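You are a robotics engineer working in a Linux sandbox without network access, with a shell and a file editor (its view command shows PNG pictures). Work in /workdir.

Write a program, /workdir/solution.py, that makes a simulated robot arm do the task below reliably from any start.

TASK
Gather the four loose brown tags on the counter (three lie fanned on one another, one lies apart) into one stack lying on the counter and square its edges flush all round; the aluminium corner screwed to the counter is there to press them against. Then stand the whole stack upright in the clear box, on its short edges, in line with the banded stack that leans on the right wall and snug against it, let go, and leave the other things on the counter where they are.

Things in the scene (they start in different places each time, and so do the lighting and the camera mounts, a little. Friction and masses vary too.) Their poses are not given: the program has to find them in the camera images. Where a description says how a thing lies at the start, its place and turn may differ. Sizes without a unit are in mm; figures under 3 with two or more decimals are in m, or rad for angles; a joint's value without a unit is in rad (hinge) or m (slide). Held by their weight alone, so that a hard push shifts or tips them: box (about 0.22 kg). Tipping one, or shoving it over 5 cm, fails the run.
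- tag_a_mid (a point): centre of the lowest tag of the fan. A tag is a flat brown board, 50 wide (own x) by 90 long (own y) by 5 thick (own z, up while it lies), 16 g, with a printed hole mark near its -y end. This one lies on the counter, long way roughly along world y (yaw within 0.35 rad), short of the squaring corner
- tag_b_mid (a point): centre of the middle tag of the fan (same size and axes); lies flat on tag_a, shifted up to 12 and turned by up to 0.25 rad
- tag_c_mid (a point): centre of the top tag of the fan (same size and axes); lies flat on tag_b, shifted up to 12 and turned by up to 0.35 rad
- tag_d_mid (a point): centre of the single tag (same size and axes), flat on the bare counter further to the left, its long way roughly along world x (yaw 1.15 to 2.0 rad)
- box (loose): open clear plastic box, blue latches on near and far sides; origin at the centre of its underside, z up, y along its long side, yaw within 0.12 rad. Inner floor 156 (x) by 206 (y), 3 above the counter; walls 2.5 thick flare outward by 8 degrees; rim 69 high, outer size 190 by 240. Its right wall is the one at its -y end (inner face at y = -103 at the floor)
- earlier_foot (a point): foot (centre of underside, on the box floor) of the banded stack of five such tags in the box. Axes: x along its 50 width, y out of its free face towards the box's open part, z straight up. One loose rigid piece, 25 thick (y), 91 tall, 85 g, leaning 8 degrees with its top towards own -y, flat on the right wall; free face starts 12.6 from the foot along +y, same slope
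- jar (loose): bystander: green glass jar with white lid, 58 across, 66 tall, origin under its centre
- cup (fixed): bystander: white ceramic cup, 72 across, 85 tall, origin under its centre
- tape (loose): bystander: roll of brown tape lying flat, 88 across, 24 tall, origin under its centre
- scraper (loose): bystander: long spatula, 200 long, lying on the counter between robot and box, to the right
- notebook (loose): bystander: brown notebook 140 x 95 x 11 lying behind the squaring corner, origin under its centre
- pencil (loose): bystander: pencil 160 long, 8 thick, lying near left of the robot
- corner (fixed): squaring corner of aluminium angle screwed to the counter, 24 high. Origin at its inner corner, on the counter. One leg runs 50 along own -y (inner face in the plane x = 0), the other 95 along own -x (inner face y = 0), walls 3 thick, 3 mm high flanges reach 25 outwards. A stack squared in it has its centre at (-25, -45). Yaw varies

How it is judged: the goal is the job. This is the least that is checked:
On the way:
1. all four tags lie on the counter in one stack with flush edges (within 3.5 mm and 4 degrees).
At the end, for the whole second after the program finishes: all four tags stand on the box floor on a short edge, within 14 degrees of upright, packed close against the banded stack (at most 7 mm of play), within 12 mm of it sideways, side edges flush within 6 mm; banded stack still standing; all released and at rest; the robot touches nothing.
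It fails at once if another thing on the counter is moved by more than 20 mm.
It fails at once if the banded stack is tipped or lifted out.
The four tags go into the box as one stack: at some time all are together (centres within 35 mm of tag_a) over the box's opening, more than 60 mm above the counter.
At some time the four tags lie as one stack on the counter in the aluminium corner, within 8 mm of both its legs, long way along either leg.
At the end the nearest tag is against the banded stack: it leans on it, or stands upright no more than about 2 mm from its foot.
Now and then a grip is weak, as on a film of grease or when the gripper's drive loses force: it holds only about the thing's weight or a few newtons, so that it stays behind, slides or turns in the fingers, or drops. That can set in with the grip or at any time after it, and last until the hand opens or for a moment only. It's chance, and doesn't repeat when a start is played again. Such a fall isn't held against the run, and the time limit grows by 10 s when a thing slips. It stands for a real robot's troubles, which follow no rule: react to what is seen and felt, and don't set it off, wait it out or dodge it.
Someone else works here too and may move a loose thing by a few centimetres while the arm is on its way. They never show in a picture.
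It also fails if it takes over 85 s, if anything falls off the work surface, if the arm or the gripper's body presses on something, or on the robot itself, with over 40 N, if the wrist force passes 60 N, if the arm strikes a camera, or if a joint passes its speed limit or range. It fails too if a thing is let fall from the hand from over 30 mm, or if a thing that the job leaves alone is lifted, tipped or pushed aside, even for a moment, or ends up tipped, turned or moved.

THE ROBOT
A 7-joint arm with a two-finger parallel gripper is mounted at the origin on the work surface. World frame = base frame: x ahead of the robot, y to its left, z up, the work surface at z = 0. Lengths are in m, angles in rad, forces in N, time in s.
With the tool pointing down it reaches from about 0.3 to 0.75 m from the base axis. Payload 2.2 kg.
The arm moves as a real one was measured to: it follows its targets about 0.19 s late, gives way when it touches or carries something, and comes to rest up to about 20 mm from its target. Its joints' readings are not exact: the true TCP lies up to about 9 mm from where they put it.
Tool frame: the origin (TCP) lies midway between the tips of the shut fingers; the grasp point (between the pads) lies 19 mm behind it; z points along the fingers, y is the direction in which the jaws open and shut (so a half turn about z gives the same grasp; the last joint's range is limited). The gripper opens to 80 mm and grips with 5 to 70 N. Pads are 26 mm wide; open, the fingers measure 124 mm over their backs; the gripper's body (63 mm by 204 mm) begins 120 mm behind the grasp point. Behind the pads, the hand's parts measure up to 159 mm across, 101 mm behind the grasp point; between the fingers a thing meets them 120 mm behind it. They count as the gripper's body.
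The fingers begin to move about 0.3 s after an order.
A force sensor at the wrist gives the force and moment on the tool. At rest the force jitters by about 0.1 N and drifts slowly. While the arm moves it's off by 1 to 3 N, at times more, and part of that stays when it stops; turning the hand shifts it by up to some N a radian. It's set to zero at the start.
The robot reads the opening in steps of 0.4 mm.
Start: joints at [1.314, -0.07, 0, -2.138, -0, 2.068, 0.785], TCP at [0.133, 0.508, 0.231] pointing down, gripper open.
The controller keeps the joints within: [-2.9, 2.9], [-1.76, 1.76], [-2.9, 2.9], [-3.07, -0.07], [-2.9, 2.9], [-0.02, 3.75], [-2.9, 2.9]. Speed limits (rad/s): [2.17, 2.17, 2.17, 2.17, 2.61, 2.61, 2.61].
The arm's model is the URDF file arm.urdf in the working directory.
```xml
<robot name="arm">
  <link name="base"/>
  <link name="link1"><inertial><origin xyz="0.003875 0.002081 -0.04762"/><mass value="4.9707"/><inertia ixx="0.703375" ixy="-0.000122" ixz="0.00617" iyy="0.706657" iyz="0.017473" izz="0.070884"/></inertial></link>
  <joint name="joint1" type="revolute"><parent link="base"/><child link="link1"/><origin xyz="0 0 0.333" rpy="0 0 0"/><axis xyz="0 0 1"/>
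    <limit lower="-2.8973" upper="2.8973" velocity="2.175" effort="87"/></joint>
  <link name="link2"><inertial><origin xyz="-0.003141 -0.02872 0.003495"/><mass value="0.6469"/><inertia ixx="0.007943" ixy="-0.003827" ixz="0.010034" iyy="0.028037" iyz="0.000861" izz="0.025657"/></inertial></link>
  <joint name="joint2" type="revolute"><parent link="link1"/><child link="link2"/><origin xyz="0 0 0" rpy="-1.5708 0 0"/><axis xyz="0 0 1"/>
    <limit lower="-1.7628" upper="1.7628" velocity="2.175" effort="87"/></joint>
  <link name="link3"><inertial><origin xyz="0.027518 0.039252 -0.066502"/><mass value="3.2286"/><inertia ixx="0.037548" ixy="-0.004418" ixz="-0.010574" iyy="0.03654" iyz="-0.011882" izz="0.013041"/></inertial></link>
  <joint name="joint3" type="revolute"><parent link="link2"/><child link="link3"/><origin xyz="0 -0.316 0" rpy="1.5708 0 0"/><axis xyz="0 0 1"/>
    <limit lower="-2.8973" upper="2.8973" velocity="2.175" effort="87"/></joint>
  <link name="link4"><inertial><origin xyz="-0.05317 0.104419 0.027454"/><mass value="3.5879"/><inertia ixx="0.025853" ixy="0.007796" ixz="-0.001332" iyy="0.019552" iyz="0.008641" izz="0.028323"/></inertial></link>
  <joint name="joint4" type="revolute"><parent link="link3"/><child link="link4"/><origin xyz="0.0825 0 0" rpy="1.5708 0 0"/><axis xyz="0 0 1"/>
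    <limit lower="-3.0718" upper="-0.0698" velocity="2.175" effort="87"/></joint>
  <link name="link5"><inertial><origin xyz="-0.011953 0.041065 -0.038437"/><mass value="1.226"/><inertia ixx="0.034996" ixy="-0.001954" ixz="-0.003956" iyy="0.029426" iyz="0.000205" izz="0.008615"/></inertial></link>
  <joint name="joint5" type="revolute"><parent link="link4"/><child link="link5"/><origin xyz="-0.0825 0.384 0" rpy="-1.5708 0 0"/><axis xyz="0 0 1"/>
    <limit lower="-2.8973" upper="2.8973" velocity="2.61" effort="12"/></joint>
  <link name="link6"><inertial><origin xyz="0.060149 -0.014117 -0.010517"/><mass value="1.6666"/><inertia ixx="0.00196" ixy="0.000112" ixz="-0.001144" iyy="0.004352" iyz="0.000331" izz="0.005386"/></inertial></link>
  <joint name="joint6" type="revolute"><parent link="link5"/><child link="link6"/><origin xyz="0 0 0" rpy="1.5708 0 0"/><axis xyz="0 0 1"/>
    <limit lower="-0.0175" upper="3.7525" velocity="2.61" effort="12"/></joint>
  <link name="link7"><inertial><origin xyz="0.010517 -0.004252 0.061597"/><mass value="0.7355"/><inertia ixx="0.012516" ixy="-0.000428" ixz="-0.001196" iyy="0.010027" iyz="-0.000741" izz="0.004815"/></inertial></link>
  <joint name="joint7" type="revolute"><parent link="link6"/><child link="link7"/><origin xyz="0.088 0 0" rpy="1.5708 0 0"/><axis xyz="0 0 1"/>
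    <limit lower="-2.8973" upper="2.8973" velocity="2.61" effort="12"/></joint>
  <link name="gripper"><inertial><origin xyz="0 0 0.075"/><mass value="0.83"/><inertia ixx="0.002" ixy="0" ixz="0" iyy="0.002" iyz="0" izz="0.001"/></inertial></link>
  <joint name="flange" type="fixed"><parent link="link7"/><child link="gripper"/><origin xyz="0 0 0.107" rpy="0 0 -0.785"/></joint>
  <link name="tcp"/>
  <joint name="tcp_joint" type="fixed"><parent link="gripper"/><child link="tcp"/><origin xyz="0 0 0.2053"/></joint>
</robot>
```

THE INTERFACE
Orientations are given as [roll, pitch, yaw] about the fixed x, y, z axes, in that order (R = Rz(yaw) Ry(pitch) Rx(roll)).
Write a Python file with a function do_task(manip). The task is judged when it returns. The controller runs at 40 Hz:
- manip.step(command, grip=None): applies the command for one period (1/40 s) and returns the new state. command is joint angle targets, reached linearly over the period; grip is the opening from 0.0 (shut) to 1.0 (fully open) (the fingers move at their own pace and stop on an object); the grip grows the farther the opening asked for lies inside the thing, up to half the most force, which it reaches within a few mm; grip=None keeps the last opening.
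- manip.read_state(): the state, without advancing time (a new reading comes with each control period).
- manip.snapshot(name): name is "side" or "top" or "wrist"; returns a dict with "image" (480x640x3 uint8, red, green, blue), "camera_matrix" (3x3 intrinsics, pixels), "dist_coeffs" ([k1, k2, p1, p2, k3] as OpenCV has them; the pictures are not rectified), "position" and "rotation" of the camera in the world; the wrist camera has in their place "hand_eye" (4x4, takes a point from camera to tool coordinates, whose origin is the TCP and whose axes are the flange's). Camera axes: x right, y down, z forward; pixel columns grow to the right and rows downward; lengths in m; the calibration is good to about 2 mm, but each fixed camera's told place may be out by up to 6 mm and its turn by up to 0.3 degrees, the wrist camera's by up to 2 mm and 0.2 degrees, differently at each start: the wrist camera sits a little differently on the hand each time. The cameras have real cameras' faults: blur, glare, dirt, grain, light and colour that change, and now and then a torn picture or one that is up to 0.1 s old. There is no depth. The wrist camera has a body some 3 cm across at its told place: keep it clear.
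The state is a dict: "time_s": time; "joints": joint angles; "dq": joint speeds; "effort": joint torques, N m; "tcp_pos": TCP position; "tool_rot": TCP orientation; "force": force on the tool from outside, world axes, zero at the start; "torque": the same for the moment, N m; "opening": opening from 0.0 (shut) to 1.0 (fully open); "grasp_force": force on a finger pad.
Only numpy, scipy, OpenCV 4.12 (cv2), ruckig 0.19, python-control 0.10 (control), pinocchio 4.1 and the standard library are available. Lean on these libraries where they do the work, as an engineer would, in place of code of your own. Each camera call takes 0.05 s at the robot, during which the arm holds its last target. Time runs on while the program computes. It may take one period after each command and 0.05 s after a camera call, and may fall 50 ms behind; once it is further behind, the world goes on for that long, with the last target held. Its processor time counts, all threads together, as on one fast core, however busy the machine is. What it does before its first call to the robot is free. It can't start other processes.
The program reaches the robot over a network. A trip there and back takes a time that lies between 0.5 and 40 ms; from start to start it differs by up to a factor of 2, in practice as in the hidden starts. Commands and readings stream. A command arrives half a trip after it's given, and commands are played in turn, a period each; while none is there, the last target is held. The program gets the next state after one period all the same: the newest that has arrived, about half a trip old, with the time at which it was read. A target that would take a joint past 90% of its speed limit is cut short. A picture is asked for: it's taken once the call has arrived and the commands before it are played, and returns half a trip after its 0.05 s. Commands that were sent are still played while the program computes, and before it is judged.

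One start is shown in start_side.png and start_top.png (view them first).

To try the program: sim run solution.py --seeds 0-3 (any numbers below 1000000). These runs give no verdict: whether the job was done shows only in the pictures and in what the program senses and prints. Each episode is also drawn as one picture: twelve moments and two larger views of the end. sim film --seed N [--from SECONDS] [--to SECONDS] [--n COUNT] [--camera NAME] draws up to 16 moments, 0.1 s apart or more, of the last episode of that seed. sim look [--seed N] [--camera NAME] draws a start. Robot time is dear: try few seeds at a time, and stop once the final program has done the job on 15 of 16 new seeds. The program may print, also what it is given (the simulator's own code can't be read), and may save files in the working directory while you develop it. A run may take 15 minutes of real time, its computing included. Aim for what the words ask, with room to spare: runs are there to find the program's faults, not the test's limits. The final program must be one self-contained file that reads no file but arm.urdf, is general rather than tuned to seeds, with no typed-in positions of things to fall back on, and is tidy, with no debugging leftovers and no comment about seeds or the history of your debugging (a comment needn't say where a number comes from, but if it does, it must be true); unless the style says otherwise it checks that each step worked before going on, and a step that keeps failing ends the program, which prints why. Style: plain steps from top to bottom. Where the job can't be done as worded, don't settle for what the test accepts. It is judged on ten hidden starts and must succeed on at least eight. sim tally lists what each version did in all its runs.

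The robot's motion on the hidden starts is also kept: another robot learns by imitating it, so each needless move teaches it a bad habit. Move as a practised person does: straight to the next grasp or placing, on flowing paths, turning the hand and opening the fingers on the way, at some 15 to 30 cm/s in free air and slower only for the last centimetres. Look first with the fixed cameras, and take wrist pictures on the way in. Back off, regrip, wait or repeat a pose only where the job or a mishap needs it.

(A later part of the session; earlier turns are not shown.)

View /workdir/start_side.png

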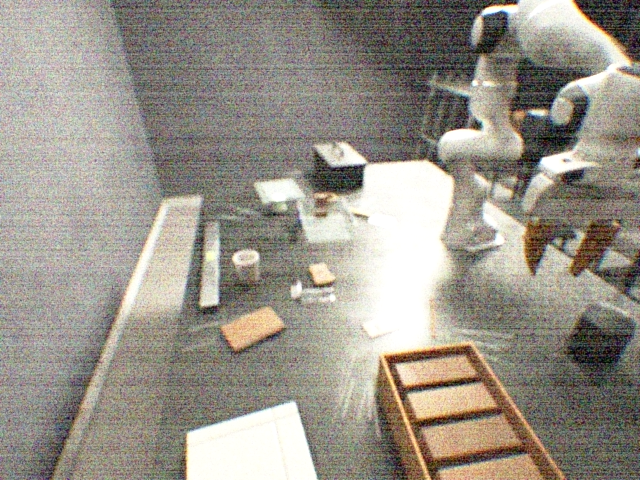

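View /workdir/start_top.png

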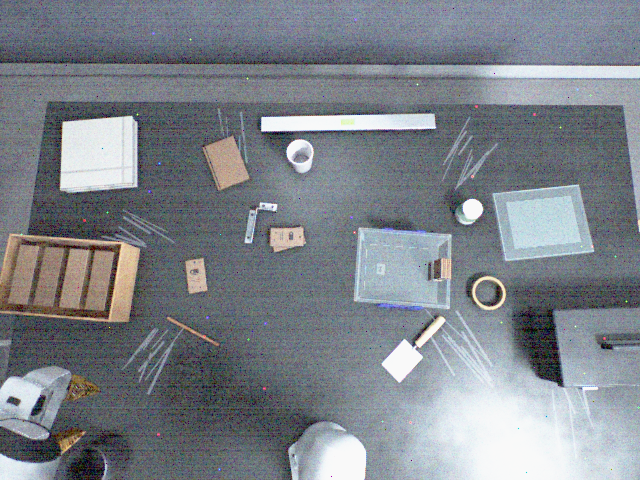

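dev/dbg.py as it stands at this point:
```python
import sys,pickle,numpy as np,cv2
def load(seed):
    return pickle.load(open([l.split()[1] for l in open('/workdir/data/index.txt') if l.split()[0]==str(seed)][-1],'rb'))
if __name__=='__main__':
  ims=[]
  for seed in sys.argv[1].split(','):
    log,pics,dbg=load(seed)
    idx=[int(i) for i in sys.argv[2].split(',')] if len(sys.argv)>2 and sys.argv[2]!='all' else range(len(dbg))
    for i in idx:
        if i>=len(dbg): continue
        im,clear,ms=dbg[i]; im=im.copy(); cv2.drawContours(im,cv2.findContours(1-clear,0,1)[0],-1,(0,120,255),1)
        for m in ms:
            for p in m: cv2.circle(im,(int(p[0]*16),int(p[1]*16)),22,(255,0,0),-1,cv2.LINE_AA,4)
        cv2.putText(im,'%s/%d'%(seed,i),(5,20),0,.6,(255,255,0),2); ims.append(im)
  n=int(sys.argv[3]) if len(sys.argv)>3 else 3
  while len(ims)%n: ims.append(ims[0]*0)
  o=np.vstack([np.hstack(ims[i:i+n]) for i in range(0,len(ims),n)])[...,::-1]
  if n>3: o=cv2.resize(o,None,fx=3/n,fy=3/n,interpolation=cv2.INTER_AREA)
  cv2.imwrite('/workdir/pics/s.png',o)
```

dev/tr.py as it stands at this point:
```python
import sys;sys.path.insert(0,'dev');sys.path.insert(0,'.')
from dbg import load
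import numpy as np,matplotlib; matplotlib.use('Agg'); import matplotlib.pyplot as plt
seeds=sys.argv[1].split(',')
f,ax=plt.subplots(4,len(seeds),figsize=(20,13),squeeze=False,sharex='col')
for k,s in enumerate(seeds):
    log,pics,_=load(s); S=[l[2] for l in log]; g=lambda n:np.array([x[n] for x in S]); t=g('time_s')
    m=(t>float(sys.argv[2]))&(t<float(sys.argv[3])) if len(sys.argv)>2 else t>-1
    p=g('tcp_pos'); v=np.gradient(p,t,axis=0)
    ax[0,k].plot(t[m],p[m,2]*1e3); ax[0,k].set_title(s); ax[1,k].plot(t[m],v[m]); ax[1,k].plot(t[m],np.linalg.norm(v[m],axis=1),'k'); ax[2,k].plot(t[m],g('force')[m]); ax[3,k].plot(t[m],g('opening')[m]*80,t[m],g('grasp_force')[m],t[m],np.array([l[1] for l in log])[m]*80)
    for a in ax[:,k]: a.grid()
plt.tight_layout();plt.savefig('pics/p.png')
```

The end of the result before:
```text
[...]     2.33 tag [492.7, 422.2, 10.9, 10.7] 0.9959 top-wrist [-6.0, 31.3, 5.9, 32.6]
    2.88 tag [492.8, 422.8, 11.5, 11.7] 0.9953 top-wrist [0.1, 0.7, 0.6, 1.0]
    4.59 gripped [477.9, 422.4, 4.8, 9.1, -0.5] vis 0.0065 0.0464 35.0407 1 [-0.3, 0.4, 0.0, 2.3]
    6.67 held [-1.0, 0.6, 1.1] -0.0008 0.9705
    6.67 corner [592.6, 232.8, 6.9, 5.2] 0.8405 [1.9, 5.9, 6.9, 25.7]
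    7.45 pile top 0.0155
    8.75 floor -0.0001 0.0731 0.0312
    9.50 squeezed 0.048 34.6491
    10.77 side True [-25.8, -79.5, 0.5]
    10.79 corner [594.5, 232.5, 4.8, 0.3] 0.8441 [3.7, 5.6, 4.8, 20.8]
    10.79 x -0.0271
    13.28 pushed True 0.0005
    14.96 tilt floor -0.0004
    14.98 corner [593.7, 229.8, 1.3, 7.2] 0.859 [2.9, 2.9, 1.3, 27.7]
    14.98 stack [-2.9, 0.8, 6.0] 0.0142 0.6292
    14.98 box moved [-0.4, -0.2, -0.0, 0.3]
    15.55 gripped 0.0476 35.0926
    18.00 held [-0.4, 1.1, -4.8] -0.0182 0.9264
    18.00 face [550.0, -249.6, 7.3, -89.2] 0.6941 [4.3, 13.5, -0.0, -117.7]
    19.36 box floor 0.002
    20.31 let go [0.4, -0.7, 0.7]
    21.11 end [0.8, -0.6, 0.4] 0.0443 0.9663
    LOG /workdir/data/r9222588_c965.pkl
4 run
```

```bash
cd /workdir; python3 dev/dbg.py 0,3 all 5; python3 dev/tr.py 0,1,2 2 16;  sim film --seed 1 --from 2.5 --to 4.0 --n 8 --camera wrist
```

View /workdir/pics/s.png

View /workdir/pics/p.png

```text
picture: /workdir/pics/part_3_1.png
```

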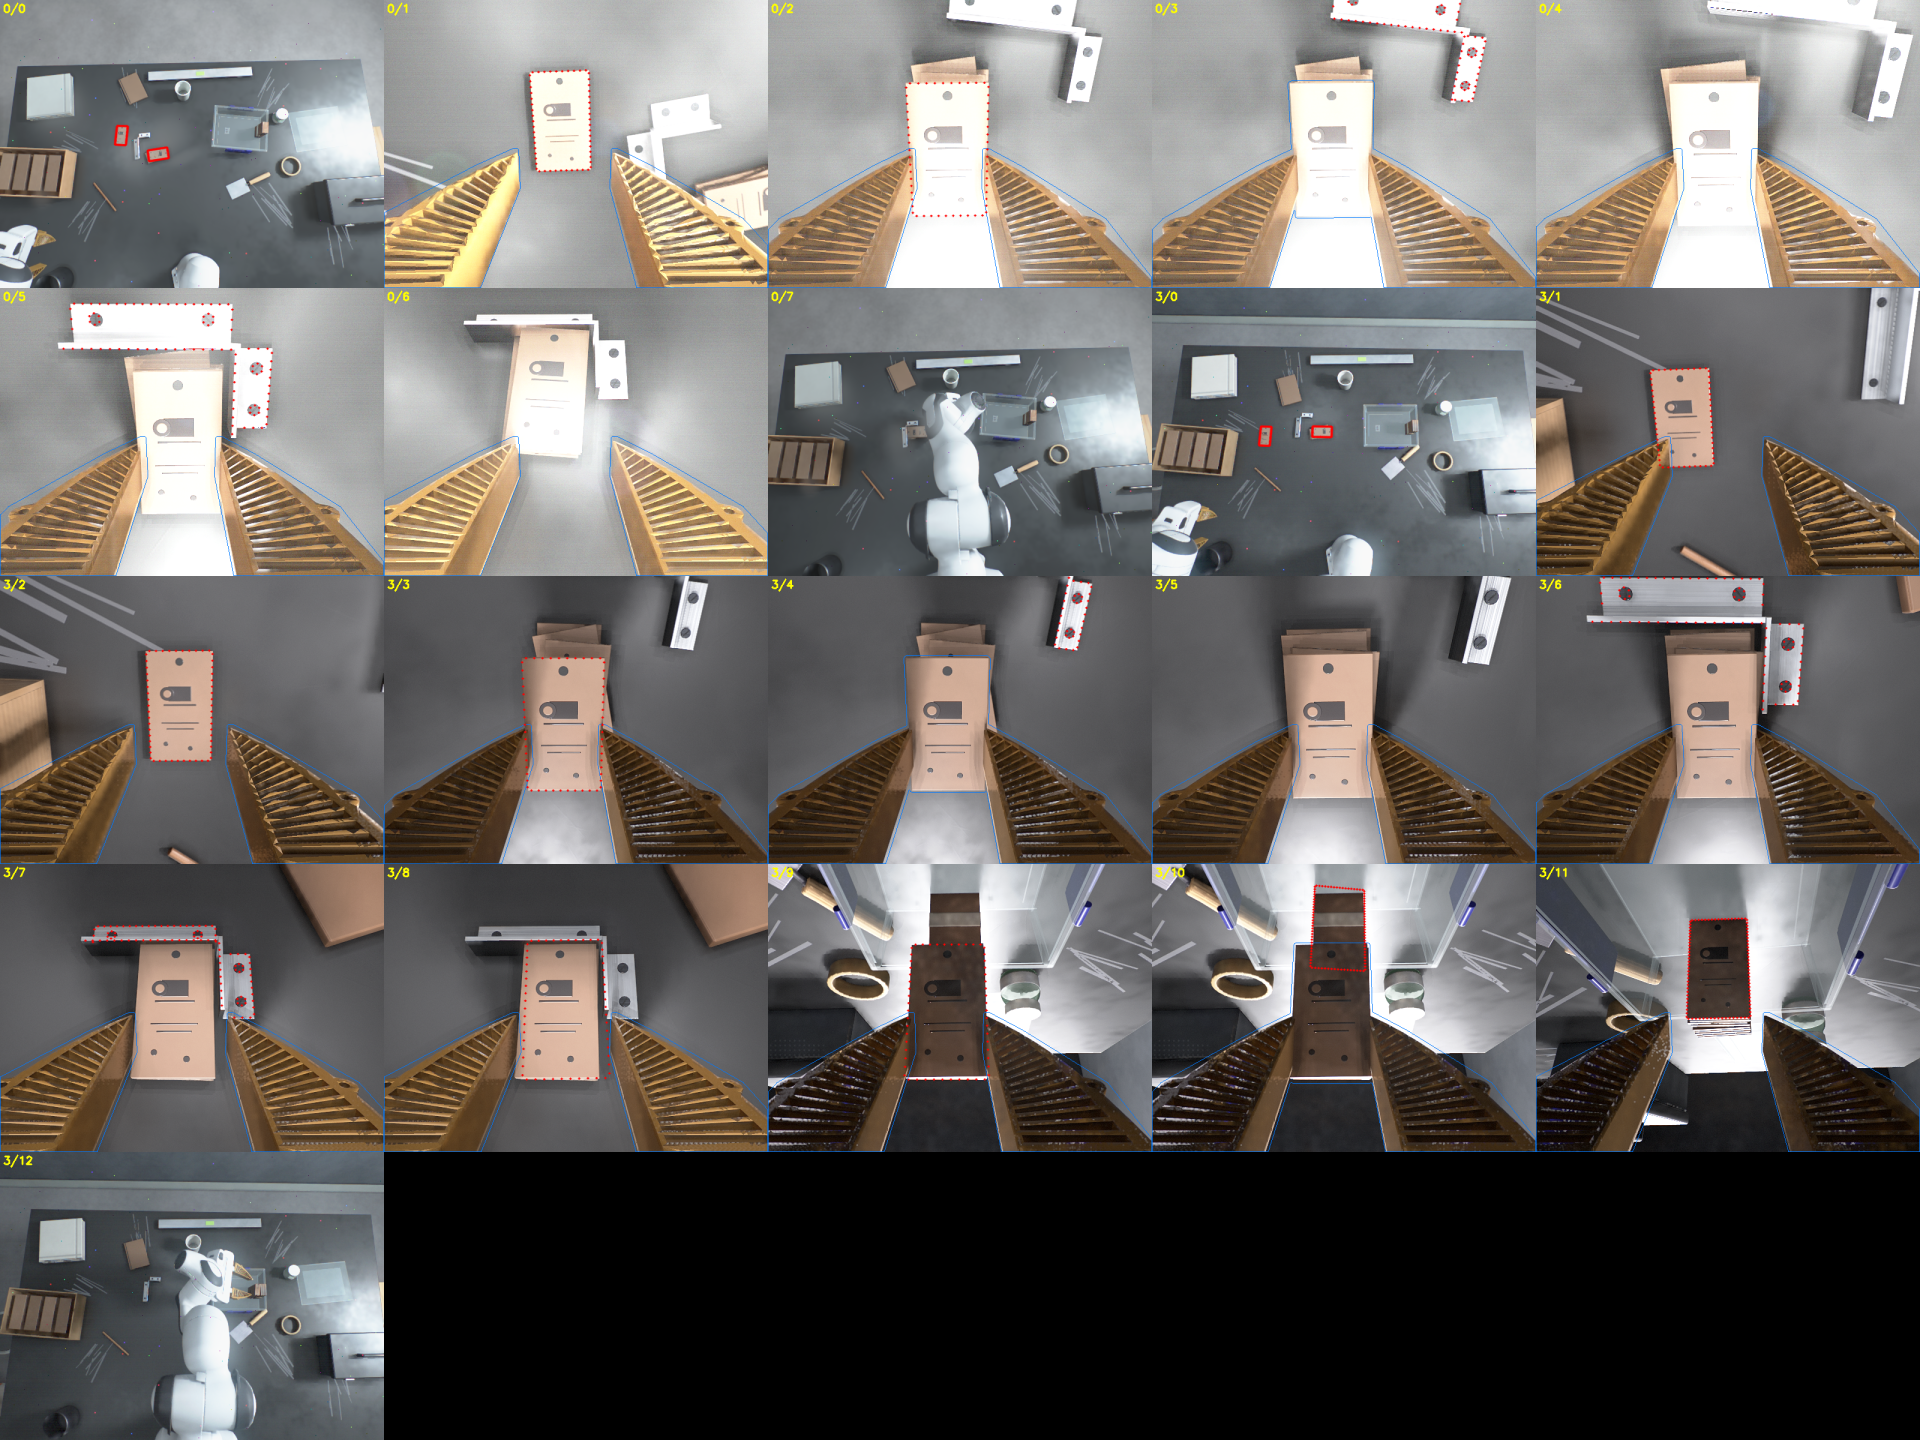

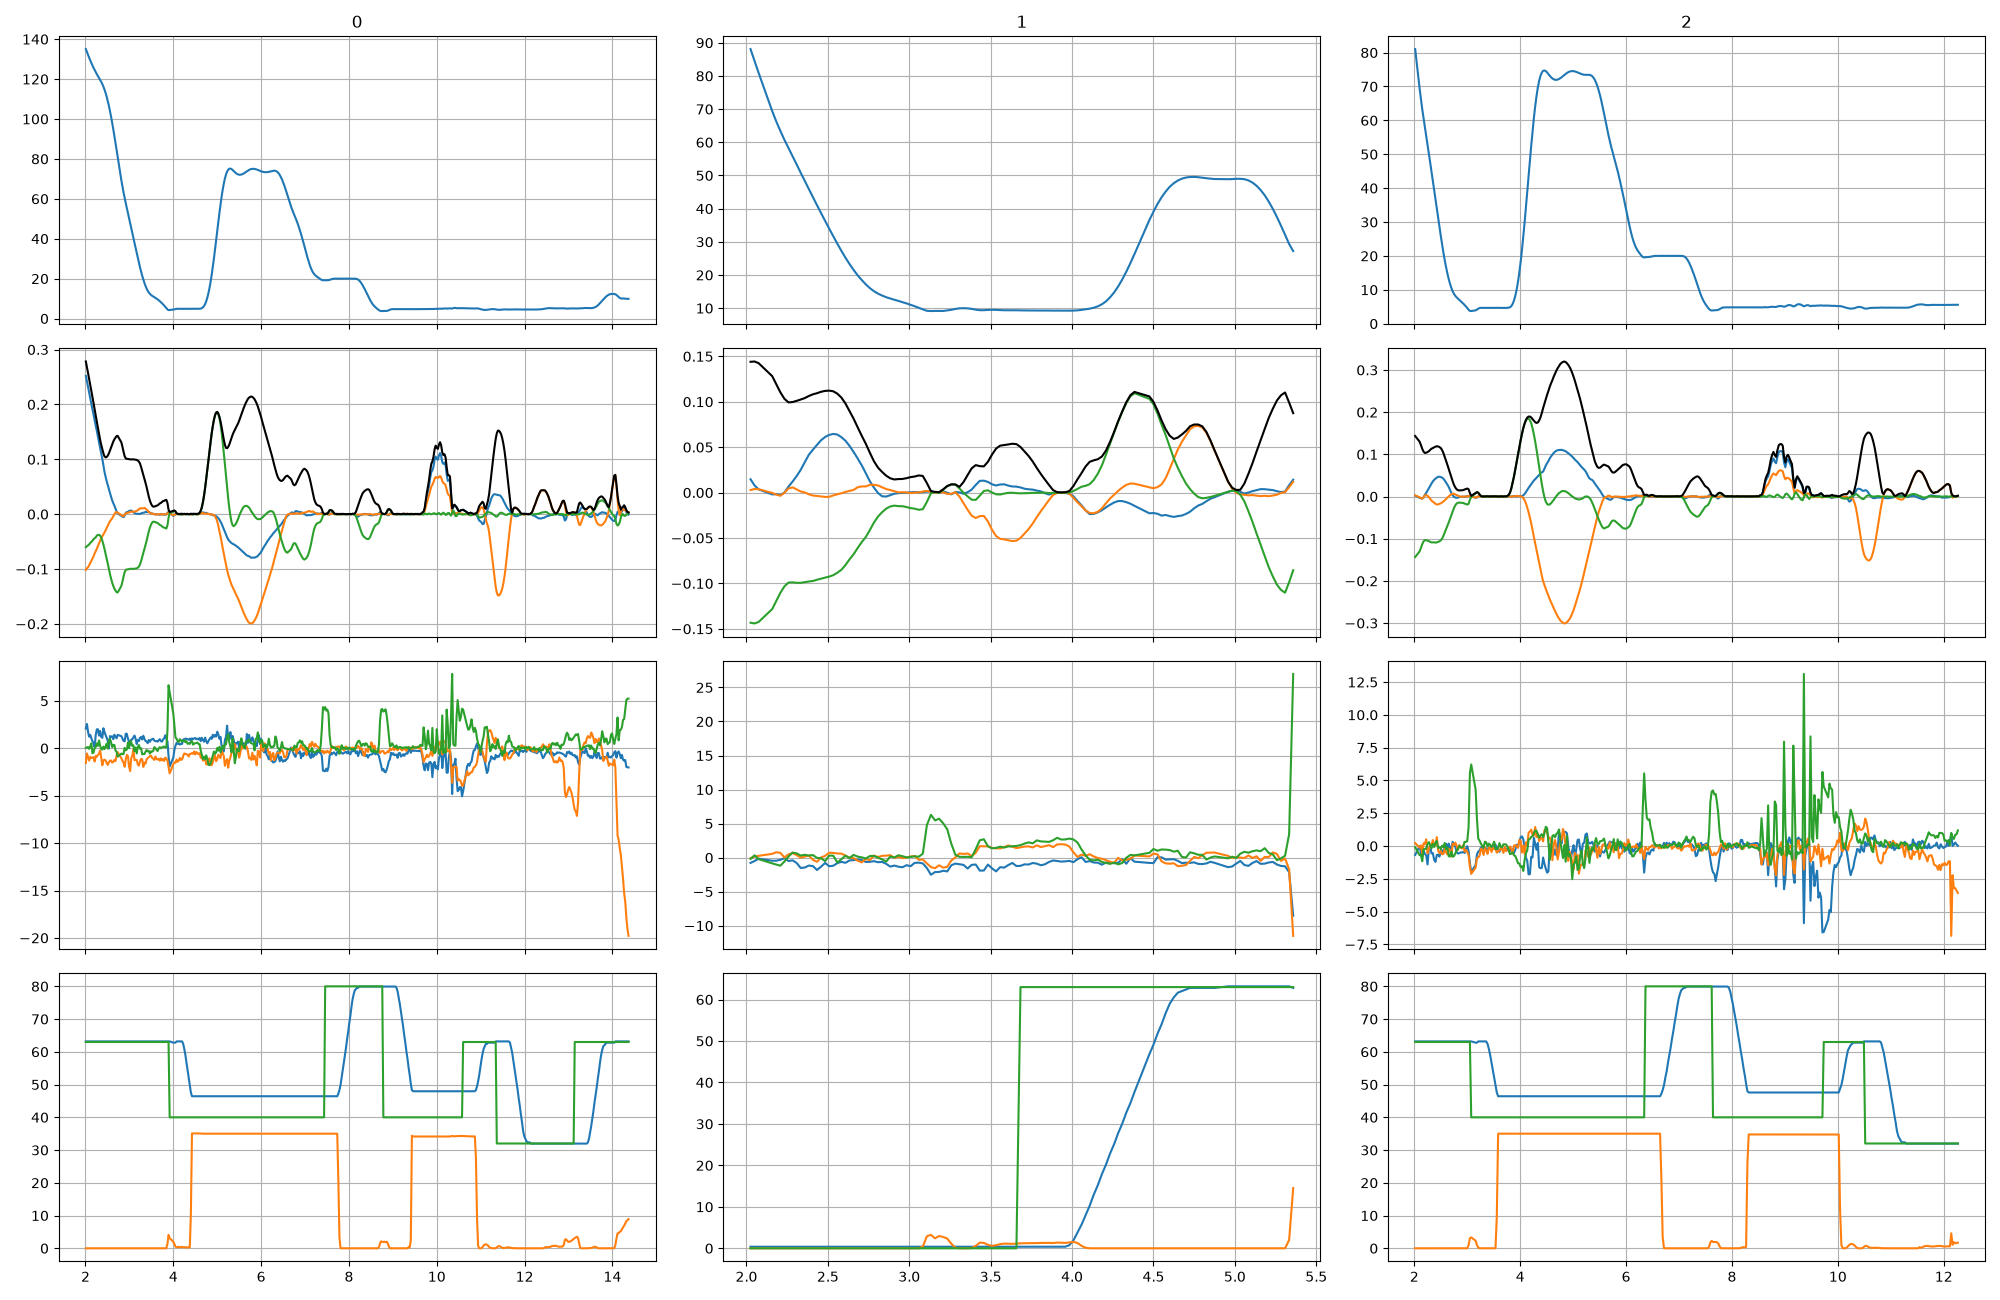

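```bash
cd /workdir; python3 - <<'E'
import sys;sys.path.insert(0,'dev')
from dbg import load
import cv2,numpy as np
log,pics,dbg=load(3)
a=cv2.resize(dbg[10][0][0:240,200:420],None,fx=3,fy=3,interpolation=cv2.INTER_CUBIC)
b=cv2.resize(dbg[11][0][70:310,200:420],None,fx=3,fy=3,interpolation=cv2.INTER_CUBIC)
c=cv2.resize(dbg[8][0][90:330+40,190:410],(660,720),interpolation=cv2.INTER_CUBIC)
cv2.imwrite('pics/s.png',np.hstack([a,b,c])[...,::-1])
E
ls -t pics | head -8
```

View /workdir/pics/s.png

```text
s.png
part_3_1.png
p.png
film_38_3.png
film_38_2.png
film_38_1.png
film_38_0.png
film_34_0.png
```

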